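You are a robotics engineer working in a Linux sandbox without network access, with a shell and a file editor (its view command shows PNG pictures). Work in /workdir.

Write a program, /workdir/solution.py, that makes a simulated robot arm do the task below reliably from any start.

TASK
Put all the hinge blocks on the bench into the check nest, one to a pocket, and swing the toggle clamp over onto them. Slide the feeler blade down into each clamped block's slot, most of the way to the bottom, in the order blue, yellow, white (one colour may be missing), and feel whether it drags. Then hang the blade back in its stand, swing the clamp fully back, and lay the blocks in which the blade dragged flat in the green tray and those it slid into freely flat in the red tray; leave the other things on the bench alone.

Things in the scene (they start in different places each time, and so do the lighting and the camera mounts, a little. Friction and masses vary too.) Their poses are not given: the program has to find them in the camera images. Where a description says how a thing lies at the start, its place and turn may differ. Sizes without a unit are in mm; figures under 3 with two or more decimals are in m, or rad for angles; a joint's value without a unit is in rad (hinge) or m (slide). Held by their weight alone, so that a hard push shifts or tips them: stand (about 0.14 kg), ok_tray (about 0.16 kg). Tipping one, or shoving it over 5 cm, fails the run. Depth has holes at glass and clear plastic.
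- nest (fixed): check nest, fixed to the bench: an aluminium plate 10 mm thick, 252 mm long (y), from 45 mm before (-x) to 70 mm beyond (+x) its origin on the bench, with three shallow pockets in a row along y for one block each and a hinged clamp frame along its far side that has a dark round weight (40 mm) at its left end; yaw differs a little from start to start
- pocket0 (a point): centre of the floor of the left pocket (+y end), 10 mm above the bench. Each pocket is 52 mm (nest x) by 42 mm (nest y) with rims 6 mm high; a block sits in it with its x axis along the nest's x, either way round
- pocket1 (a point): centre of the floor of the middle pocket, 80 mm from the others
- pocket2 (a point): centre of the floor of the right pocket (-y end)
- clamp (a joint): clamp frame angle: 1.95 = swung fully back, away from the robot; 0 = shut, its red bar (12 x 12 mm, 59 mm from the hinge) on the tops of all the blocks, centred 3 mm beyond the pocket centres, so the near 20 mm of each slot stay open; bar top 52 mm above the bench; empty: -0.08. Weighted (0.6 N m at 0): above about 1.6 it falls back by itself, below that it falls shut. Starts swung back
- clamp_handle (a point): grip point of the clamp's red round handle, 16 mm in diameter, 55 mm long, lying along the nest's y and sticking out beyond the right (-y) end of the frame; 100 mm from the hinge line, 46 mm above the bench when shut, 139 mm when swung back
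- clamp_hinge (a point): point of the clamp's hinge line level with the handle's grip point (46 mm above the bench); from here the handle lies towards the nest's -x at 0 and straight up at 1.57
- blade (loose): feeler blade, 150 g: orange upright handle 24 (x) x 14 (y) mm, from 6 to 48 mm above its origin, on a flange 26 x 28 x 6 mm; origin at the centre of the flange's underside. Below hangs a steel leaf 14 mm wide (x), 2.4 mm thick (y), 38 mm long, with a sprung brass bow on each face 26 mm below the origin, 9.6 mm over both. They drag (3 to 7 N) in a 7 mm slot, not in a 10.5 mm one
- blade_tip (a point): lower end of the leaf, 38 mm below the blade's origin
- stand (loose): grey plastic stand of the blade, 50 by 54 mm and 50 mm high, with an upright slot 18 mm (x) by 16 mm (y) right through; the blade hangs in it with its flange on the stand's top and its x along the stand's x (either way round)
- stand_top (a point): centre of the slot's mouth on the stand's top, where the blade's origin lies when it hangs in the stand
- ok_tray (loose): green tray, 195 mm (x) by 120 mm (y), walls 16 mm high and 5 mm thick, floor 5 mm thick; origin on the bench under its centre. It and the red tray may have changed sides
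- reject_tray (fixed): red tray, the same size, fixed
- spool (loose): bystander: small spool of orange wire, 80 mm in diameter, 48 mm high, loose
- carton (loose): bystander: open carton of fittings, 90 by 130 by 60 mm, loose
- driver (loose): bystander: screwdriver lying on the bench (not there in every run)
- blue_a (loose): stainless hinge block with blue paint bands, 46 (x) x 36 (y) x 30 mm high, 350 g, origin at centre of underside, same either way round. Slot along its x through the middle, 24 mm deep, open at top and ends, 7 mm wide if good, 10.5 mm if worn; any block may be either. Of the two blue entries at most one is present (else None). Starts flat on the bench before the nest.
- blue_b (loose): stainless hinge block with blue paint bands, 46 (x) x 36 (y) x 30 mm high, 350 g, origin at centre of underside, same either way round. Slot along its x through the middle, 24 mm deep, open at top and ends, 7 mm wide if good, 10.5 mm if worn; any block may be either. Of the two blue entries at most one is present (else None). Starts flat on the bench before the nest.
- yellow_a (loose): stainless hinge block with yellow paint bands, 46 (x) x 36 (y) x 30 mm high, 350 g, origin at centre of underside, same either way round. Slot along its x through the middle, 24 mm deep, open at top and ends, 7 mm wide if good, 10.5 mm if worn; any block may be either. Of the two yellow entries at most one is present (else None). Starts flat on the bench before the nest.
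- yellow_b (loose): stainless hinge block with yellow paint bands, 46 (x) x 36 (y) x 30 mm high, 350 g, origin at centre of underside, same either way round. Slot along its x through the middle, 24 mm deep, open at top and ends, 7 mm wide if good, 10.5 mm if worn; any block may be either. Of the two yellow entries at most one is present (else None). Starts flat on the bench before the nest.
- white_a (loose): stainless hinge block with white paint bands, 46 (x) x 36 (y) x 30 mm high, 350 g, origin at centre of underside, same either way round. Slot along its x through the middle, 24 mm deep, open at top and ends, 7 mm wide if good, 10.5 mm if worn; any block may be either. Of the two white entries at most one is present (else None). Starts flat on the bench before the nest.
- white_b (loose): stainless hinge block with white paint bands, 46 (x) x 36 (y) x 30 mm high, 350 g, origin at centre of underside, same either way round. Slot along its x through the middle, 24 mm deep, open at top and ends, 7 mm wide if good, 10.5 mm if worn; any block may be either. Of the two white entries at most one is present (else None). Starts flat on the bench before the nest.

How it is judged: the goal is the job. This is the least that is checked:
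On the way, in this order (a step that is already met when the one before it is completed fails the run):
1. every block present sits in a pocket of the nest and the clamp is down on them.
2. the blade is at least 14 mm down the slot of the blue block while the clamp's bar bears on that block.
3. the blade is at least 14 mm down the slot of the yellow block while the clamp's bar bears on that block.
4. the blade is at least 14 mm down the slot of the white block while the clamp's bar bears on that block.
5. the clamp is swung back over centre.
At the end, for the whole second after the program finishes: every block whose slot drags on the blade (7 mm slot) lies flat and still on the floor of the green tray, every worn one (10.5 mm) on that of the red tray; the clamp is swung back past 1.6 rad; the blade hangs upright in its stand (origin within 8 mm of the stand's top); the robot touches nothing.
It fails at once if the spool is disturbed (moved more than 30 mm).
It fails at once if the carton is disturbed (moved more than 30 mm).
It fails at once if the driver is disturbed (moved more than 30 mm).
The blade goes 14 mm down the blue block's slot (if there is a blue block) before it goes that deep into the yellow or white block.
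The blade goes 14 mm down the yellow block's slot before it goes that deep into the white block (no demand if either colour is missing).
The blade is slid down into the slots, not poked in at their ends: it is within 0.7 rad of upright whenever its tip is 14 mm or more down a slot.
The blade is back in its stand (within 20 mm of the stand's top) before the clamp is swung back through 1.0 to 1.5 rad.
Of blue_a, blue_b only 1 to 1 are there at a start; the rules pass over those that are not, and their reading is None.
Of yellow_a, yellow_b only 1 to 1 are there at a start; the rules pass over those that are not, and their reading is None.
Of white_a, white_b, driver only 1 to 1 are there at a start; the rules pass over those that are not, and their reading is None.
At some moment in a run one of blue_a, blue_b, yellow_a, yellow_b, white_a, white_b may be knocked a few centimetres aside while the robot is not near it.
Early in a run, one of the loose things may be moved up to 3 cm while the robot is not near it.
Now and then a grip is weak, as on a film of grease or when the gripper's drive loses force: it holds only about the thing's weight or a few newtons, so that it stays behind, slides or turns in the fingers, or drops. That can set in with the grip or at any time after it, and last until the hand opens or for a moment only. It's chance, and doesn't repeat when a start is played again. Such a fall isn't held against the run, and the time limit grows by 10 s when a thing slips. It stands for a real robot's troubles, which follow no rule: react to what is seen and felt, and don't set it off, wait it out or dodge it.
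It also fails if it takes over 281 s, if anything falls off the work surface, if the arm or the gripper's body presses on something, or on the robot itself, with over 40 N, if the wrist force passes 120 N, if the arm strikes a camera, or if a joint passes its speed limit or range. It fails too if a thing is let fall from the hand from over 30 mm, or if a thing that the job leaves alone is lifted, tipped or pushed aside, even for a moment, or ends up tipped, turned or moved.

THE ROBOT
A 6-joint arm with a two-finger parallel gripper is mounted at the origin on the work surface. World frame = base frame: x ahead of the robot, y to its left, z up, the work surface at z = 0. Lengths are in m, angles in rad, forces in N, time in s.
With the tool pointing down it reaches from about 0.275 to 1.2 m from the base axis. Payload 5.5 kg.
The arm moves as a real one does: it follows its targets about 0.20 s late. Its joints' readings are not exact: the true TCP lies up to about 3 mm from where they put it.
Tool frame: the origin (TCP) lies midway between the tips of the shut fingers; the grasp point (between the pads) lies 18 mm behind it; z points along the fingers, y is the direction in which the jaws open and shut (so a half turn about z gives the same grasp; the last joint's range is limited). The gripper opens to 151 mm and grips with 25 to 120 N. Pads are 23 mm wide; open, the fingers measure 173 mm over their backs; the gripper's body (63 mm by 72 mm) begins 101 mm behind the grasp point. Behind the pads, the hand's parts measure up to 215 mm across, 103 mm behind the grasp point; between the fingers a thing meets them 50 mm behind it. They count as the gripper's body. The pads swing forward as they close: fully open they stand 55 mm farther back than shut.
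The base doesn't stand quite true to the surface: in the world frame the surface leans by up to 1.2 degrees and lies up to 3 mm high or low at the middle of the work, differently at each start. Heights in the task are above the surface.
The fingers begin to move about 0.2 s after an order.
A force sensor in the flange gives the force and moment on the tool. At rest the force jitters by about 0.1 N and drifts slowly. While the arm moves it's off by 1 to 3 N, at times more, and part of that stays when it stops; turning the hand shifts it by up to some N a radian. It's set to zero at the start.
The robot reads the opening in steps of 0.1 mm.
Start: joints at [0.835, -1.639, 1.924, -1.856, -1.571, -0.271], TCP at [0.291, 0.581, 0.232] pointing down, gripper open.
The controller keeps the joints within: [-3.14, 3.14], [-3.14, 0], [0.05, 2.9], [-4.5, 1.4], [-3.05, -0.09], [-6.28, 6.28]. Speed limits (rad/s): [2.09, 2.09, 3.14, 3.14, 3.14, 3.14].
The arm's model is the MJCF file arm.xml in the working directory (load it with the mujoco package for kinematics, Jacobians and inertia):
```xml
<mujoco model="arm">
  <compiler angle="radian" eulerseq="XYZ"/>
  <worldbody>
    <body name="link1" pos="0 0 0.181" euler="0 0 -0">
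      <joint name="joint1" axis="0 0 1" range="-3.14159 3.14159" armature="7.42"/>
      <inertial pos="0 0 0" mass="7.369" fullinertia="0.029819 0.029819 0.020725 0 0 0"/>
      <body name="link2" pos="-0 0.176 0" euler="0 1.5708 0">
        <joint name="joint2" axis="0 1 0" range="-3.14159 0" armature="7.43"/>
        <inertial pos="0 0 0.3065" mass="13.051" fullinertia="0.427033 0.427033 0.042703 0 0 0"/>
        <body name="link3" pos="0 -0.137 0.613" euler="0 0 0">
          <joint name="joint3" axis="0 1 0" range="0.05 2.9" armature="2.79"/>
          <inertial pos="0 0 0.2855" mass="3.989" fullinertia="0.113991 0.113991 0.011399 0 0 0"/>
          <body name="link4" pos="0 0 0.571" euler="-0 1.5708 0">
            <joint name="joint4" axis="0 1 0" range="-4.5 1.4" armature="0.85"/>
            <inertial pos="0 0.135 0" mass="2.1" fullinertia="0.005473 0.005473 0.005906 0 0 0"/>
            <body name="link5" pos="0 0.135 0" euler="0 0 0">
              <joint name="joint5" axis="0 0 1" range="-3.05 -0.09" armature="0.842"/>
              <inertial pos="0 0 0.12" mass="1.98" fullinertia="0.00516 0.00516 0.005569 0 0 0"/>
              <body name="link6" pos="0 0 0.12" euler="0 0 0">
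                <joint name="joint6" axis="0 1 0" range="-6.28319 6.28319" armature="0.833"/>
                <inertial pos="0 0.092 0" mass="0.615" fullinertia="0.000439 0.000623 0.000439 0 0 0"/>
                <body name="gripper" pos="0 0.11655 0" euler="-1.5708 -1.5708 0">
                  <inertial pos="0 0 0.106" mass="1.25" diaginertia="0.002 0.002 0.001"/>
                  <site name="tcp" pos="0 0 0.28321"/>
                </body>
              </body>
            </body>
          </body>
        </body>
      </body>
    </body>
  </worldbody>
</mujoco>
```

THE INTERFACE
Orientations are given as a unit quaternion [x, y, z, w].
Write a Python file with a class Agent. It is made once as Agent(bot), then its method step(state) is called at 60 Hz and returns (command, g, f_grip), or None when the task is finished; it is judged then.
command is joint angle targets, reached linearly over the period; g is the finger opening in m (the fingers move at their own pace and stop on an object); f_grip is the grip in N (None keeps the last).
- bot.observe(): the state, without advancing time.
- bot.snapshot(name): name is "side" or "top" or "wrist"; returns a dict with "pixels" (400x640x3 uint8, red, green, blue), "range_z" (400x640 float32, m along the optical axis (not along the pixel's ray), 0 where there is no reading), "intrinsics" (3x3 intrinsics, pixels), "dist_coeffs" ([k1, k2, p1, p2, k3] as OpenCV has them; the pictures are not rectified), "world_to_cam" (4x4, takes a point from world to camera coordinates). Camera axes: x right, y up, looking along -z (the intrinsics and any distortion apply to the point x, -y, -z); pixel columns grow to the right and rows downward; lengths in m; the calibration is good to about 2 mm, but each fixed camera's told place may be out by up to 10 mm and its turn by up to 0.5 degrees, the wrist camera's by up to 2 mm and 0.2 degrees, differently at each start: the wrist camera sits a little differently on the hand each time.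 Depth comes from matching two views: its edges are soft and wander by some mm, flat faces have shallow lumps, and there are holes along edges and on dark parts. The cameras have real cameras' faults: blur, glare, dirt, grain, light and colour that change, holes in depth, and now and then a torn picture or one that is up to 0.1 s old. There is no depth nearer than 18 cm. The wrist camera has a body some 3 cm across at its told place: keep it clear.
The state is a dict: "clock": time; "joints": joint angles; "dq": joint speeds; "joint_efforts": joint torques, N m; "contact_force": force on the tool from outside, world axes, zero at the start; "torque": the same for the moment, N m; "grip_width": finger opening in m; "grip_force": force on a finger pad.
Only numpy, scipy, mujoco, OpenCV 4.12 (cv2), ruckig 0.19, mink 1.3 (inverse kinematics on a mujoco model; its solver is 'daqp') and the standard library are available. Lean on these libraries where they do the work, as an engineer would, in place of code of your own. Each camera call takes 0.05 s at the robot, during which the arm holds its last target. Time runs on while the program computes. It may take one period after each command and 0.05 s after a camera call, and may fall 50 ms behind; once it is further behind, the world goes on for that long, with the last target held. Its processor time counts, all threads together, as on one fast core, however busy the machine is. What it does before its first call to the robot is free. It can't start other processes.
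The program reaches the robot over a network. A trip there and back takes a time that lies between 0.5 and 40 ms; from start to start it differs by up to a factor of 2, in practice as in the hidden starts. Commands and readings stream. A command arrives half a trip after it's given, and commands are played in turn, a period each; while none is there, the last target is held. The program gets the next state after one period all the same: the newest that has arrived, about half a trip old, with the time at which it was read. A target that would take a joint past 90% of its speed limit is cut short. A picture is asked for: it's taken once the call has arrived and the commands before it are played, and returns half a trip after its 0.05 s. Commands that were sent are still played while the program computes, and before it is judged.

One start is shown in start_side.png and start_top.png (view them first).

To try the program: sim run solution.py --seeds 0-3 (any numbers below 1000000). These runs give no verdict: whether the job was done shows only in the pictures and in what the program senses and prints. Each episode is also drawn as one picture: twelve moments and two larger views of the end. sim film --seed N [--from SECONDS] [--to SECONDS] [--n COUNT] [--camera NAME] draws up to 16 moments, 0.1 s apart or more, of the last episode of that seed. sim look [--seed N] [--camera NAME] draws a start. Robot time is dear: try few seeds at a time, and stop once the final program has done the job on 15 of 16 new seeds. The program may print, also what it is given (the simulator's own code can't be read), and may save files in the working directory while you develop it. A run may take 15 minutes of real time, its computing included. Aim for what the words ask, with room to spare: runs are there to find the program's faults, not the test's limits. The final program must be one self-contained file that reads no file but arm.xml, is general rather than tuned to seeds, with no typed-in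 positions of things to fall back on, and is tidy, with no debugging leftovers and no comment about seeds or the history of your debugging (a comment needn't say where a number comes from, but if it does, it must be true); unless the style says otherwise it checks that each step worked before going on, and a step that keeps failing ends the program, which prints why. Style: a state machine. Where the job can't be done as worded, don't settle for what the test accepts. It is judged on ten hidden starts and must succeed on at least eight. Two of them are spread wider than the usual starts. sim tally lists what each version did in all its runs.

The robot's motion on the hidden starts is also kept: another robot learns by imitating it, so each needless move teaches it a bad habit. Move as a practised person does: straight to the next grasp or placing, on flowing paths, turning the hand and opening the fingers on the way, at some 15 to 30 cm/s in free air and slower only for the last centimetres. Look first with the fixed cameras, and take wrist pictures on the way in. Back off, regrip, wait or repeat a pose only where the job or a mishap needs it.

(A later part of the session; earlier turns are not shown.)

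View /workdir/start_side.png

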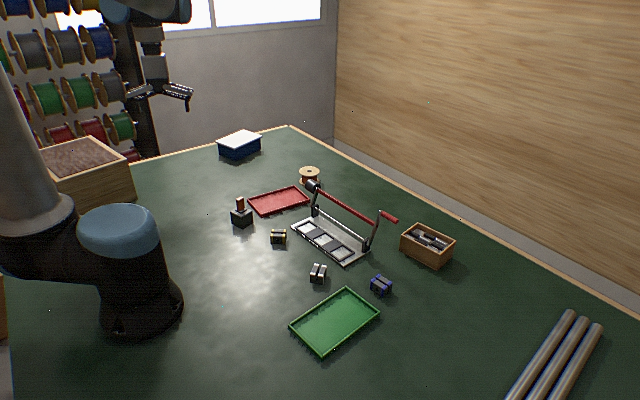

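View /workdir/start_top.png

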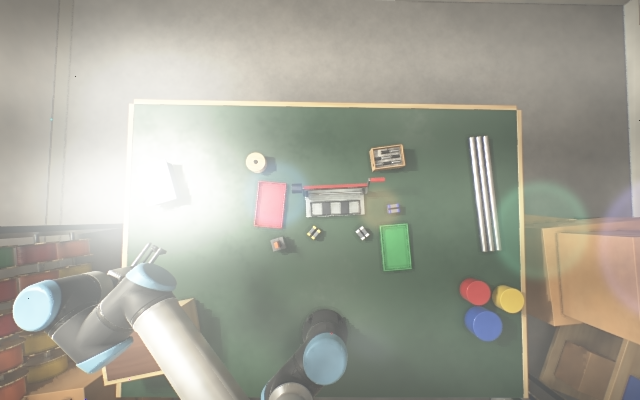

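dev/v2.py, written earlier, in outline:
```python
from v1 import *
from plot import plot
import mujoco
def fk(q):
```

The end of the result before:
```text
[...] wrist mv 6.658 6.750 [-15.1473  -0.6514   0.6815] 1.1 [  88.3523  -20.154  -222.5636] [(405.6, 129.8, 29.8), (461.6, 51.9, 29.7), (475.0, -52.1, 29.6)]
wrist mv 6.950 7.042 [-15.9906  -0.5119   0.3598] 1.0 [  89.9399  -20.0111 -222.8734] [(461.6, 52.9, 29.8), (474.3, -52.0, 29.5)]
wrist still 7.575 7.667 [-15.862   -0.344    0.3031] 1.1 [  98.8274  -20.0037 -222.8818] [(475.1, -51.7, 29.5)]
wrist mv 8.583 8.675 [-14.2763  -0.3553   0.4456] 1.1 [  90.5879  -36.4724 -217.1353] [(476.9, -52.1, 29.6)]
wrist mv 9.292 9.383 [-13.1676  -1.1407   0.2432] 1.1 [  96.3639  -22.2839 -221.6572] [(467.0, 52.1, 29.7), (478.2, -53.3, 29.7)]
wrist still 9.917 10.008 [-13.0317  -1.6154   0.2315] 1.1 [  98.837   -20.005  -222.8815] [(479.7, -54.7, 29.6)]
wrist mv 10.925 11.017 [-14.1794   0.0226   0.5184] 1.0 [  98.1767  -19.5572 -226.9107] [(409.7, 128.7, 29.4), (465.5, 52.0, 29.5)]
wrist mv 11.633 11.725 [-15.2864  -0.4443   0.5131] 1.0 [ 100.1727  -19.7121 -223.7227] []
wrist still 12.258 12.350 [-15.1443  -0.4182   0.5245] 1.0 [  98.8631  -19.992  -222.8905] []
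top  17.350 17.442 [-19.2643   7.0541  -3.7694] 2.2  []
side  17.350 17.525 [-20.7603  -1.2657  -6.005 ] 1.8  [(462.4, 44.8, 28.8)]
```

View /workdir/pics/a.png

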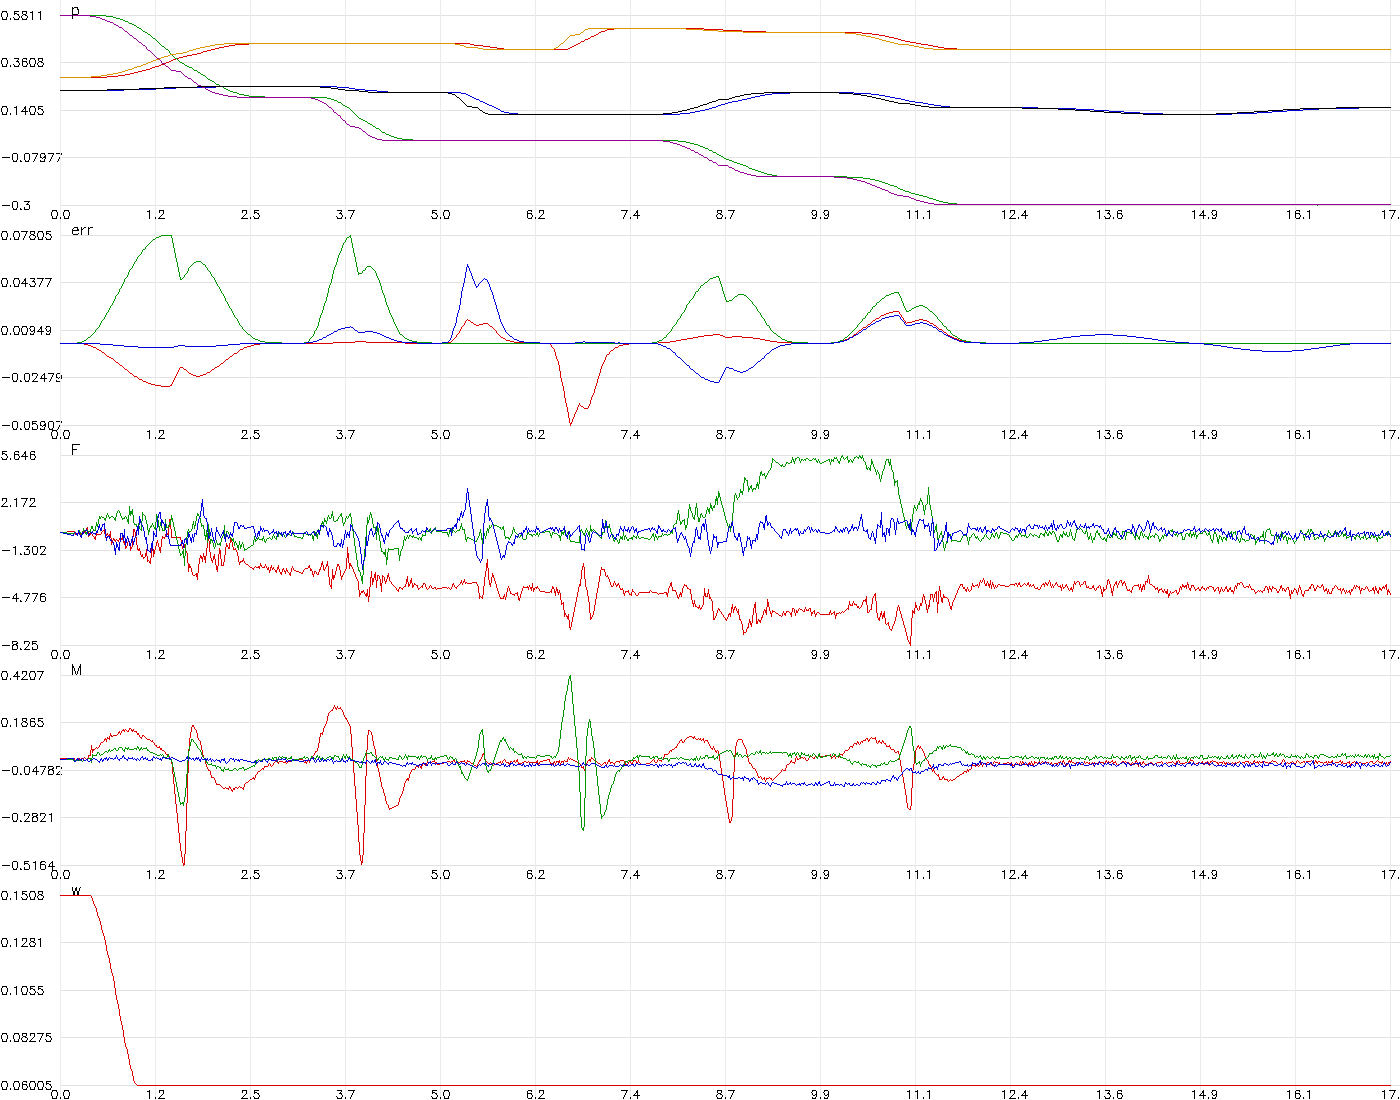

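```bash
cd /workdir; cat > dev/v3.py <<'E'
from v2 import *
from scipy import ndimage as ni
def hmap(s,res,x0,x1,y0,y1,top=.06):
    P=cloud(s);ok=s['range_z']>0;c,sd=plane(P,ok)
    h=P[...,2]-(c[0]*(P[...,0]-.5)+c[1]*P[...,1]+c[2])
    ok&=(P[...,0]>x0)&(P[...,0]<x1)&(P[...,1]>y0)&(P[...,1]<y1)&(h<.16)
    n,mm=int((x1-x0)/res)+1,int((y1-y0)/res)+1
    i=((x1-P[ok][:,0])/res).astype(int);j=((y1-P[ok][:,1])/res).astype(int);o=np.argsort(h[ok])
    H=np.full((n,mm),np.nan);C=np.zeros((n,mm,3),'u1');H[i[o],j[o]]=h[ok][o];C[i[o],j[o]]=s['pixels'][ok][o][:,::-1]
    c=cv2.applyColorMap(np.clip((np.nan_to_num(H)+.005)/top*255,0,255).astype('u1'),cv2.COLORMAP_TURBO);c[np.isnan(H)]=0
    return c,C
if __name__=='__main__':
  ims=[]
  for f in F:
    shots,log=pickle.load(open(f,'rb'))
    ims.append(np.hstack([np.hstack(hmap(s,.005,.2,.85,-.55,.55)) for s in shots[:2]]))
  cv2.imwrite('pics/a.png',cv2.resize(np.vstack(ims),None,fx=2,fy=2,interpolation=0))
  shots,log=pickle.load(open(F[0],'rb'));st=[s for s in shots if s['tag']=='still']
  cv2.imwrite('pics/b.png',cv2.resize(np.vstack([np.hstack(hmap(st[k],.0012,.45,.71,-.2,.28,t)) for k,t in ((3,.06),(4,.16))]),None,fx=2,fy=2,interpolation=0))
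E
python dev/v3.py
```

View /workdir/pics/a.png

View /workdir/pics/b.png

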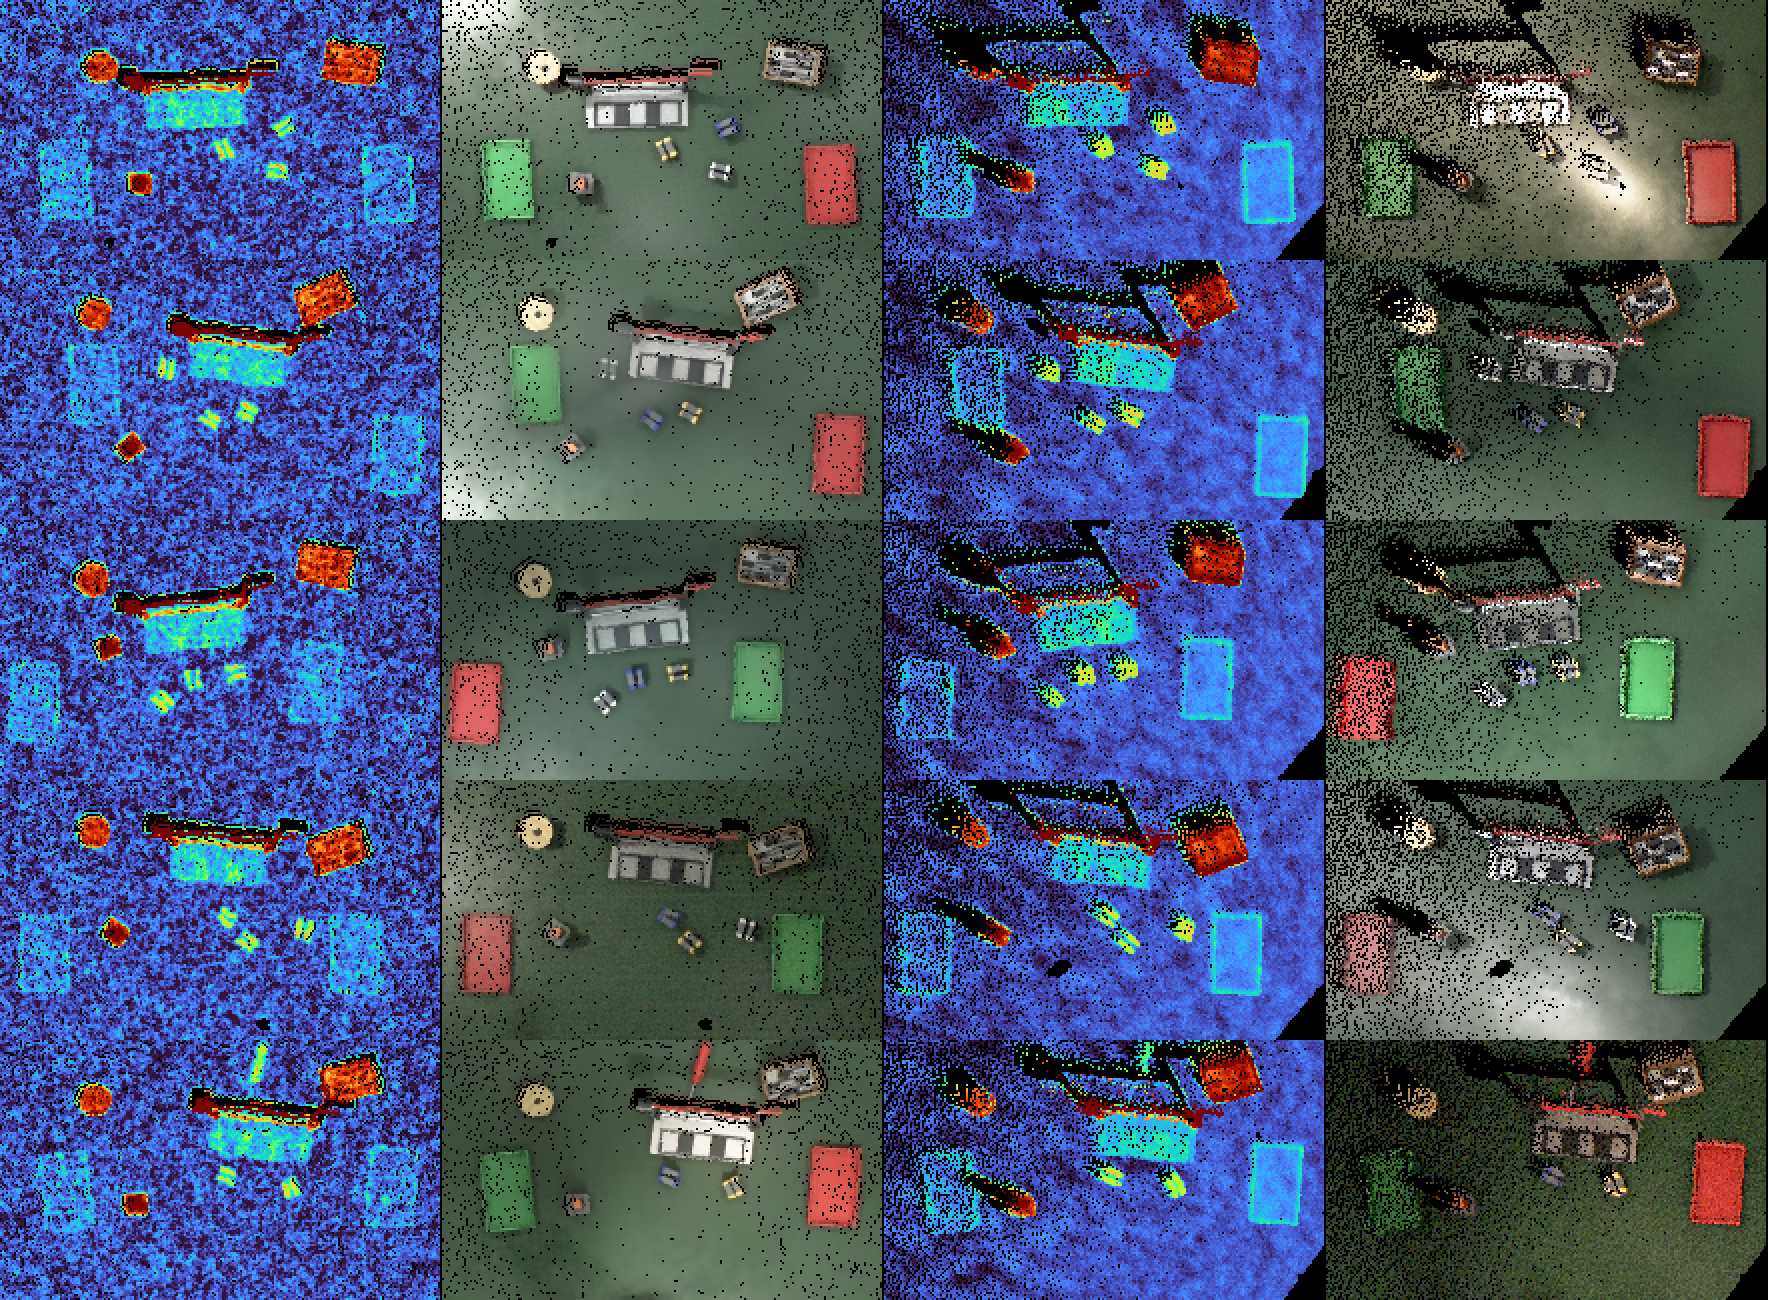

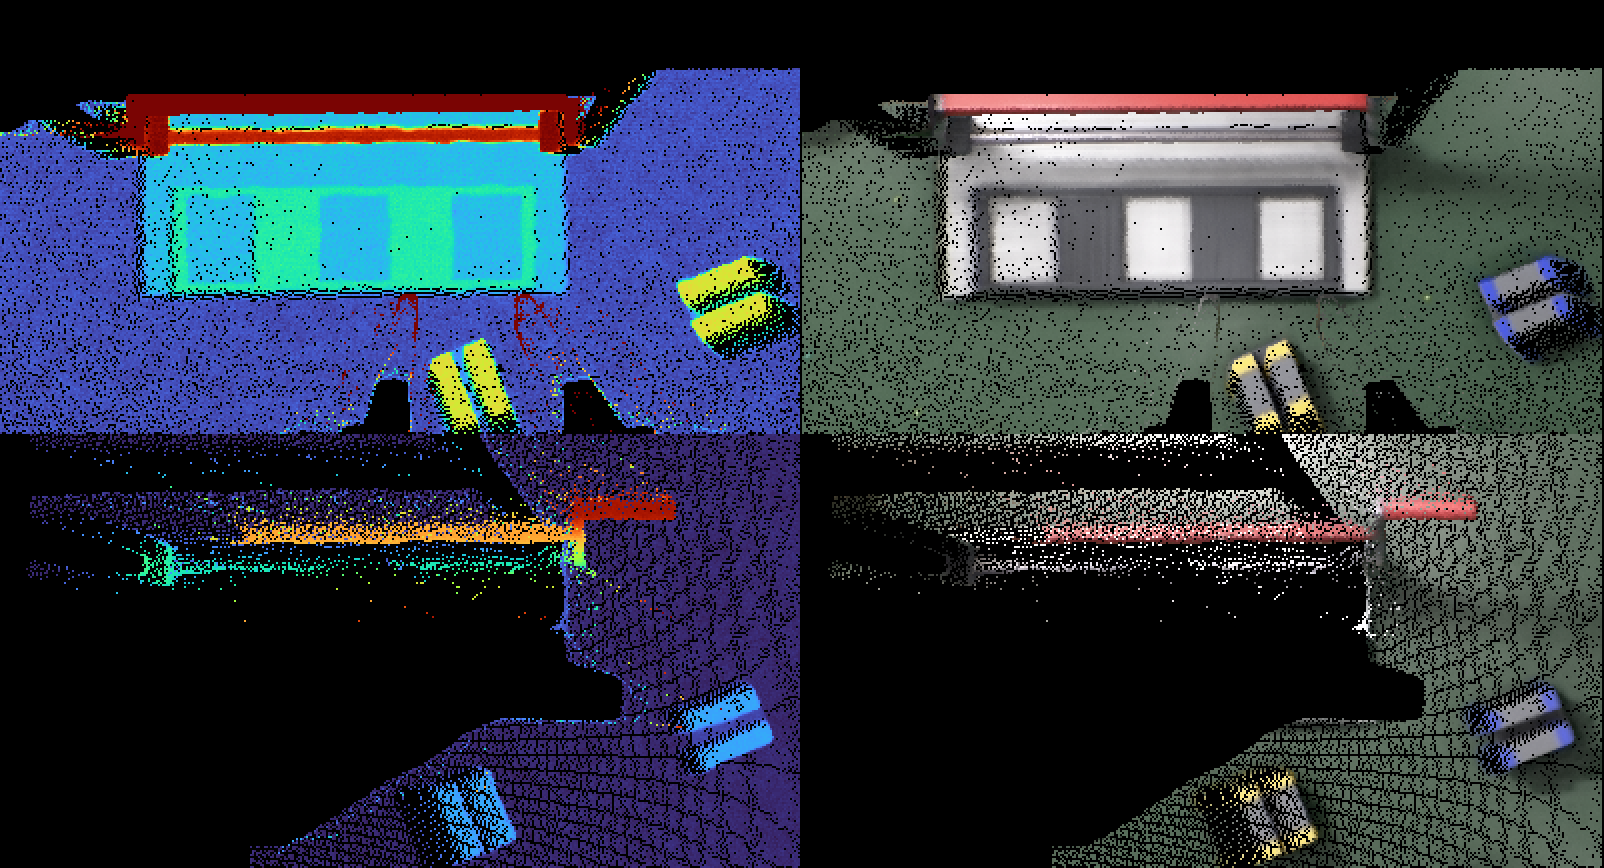

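```bash
cd /workdir; cat > dev/v4.py <<'E'
from v3 import *
shots,log=pickle.load(open(F[0],'rb'));s=[s for s in shots if s['tag']=='still'][3]
P=cloud(s);c,sd=plane(P,s['range_z']>0);h=(P[...,2]-(c[0]*(P[...,0]-.5)+c[1]*P[...,1]+c[2]))*1000;h[s['range_z']==0]=np.nan
np.set_printoptions(precision=0,suppress=True,linewidth=220)
for r in (208,212,216): print(h[r,314:376])
print(h[170:250,333]); print(h[20:165,272])
z=cv2.applyColorMap(np.clip((np.nan_to_num(h)+5)/45*255,0,255).astype('u1'),cv2.COLORMAP_TURBO)
g=s['pixels'][...,::-1]
a=np.vstack([np.hstack([g[110:260,250:560],z[110:260,250:560]])])
cv2.imwrite('pics/a.png',cv2.resize(a,None,fx=3,fy=3,interpolation=0))
E
python dev/v4.py
```

View /workdir/pics/a.png

```text
[ 2. -0.  1.  4. 11. 23. 30. 30. 30. 30. 31. 32. 30. 31. 30. 30. 31. 30. 31. 31. 32. 28. 24. 18. 10. nan nan nan  8. 15. 22. 30. 30. 30. 29. 30. 30. 30. 30. 31. 30. 30. 30. 30. 31. 28. 24. 14.  5.  0.  1.  0. -0.  0.
 -1. -1. -0.  0. -1. -0. -1. -0.]
[ 1. -1. -1. -1. -0.  1.  2. 11. 21. 28. 30. 31. 29. 30. 30. 30. 31. 29. 30. 31. 30. 29. 29. 26. 20. 12. 10. nan  7.  8. 14. 22. 26. 29. 30. 29. nan 31. 30. 29. 30. 30. 29. 30. 31. 29. 28. 26. 18.  8.  2.  1. -0.  0.
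 -1.  0. -0. -2. -0.  1. -0. -1.]
[-0. -2. -1.  0. -0. -0.  0.  2.  6. 16. 26. 29. 31. 31. 32. 30. 31. 31. 30. 30. 29. 30. 31. 29. 30. 26. 19. 13.  9.  6.  6.  8. 18. 26. 29. 30. 29. 30. 28. 30. 30. 30. 29. 30. 31. 30. 30. 30. 28. 25. 16.  7.  1.  1.
  1. -1. -0. -1.  1.  0. -1.  0.]
[-0. -0. -0.  1.  0.  1.  1.  1.  1. -2.  0. -1.  1.  0. -1.  1.  2.  3.  5.  7.  6.  9.  9. 10. 11. 13. 15. 15. 18. 20. 22. 25. 28. 29. 29. 29. 31. 31. 31. 31. 30. 30. 31. 30. 30. 29. 30. 30. 31. 30. 31. 32. 31. 30.
 30. 30. 30. 31. 30. 29. 31. 29. 30. 28. 29. 28. 26. 22. nan nan  8.  3.  2. -1. -0. -0. -1.  1. -0. -0.]
[88. nan 26.  8.  9. 10. 10. 10.  9. 10.  9.  9.  9. 12. 10. 11. 10.  9.  9. 11. 11. 17. 31. 44. 49. 50. 49. 49. 49. 51. 50. 50. 48. 47. nan 21. 12. 10. 10. 10. 10. 10. 11.  9.  9. 10. 11. 10. 10. 11. 10.  9.  9.  9.
 10.  9. 10. 10. 11. 10. 10. 11. 10. 10. 12.  7. 11. 14. 15. 16. 16. 15. 14. 12. 11. 11.  9. 12.  9. 10.  8. 10. 10. 10.  9.  9.  9.  8. 10. 10. 10.  9. 10. 10. 11. nan 10. 12.  9. 10. nan 11. 11. 10. 10.  9. 11.  9.
 10. 10.  9.  9.  8.  9. 10. 10. 11.  9. 10. 11. 11.  9.  9. 11. 10. 10. 10.  9.  9. 10. 13. 16. 16. 15. 14. 10.  4. -0.  1. -0.  0.  0. -1. -0. -2.]
```

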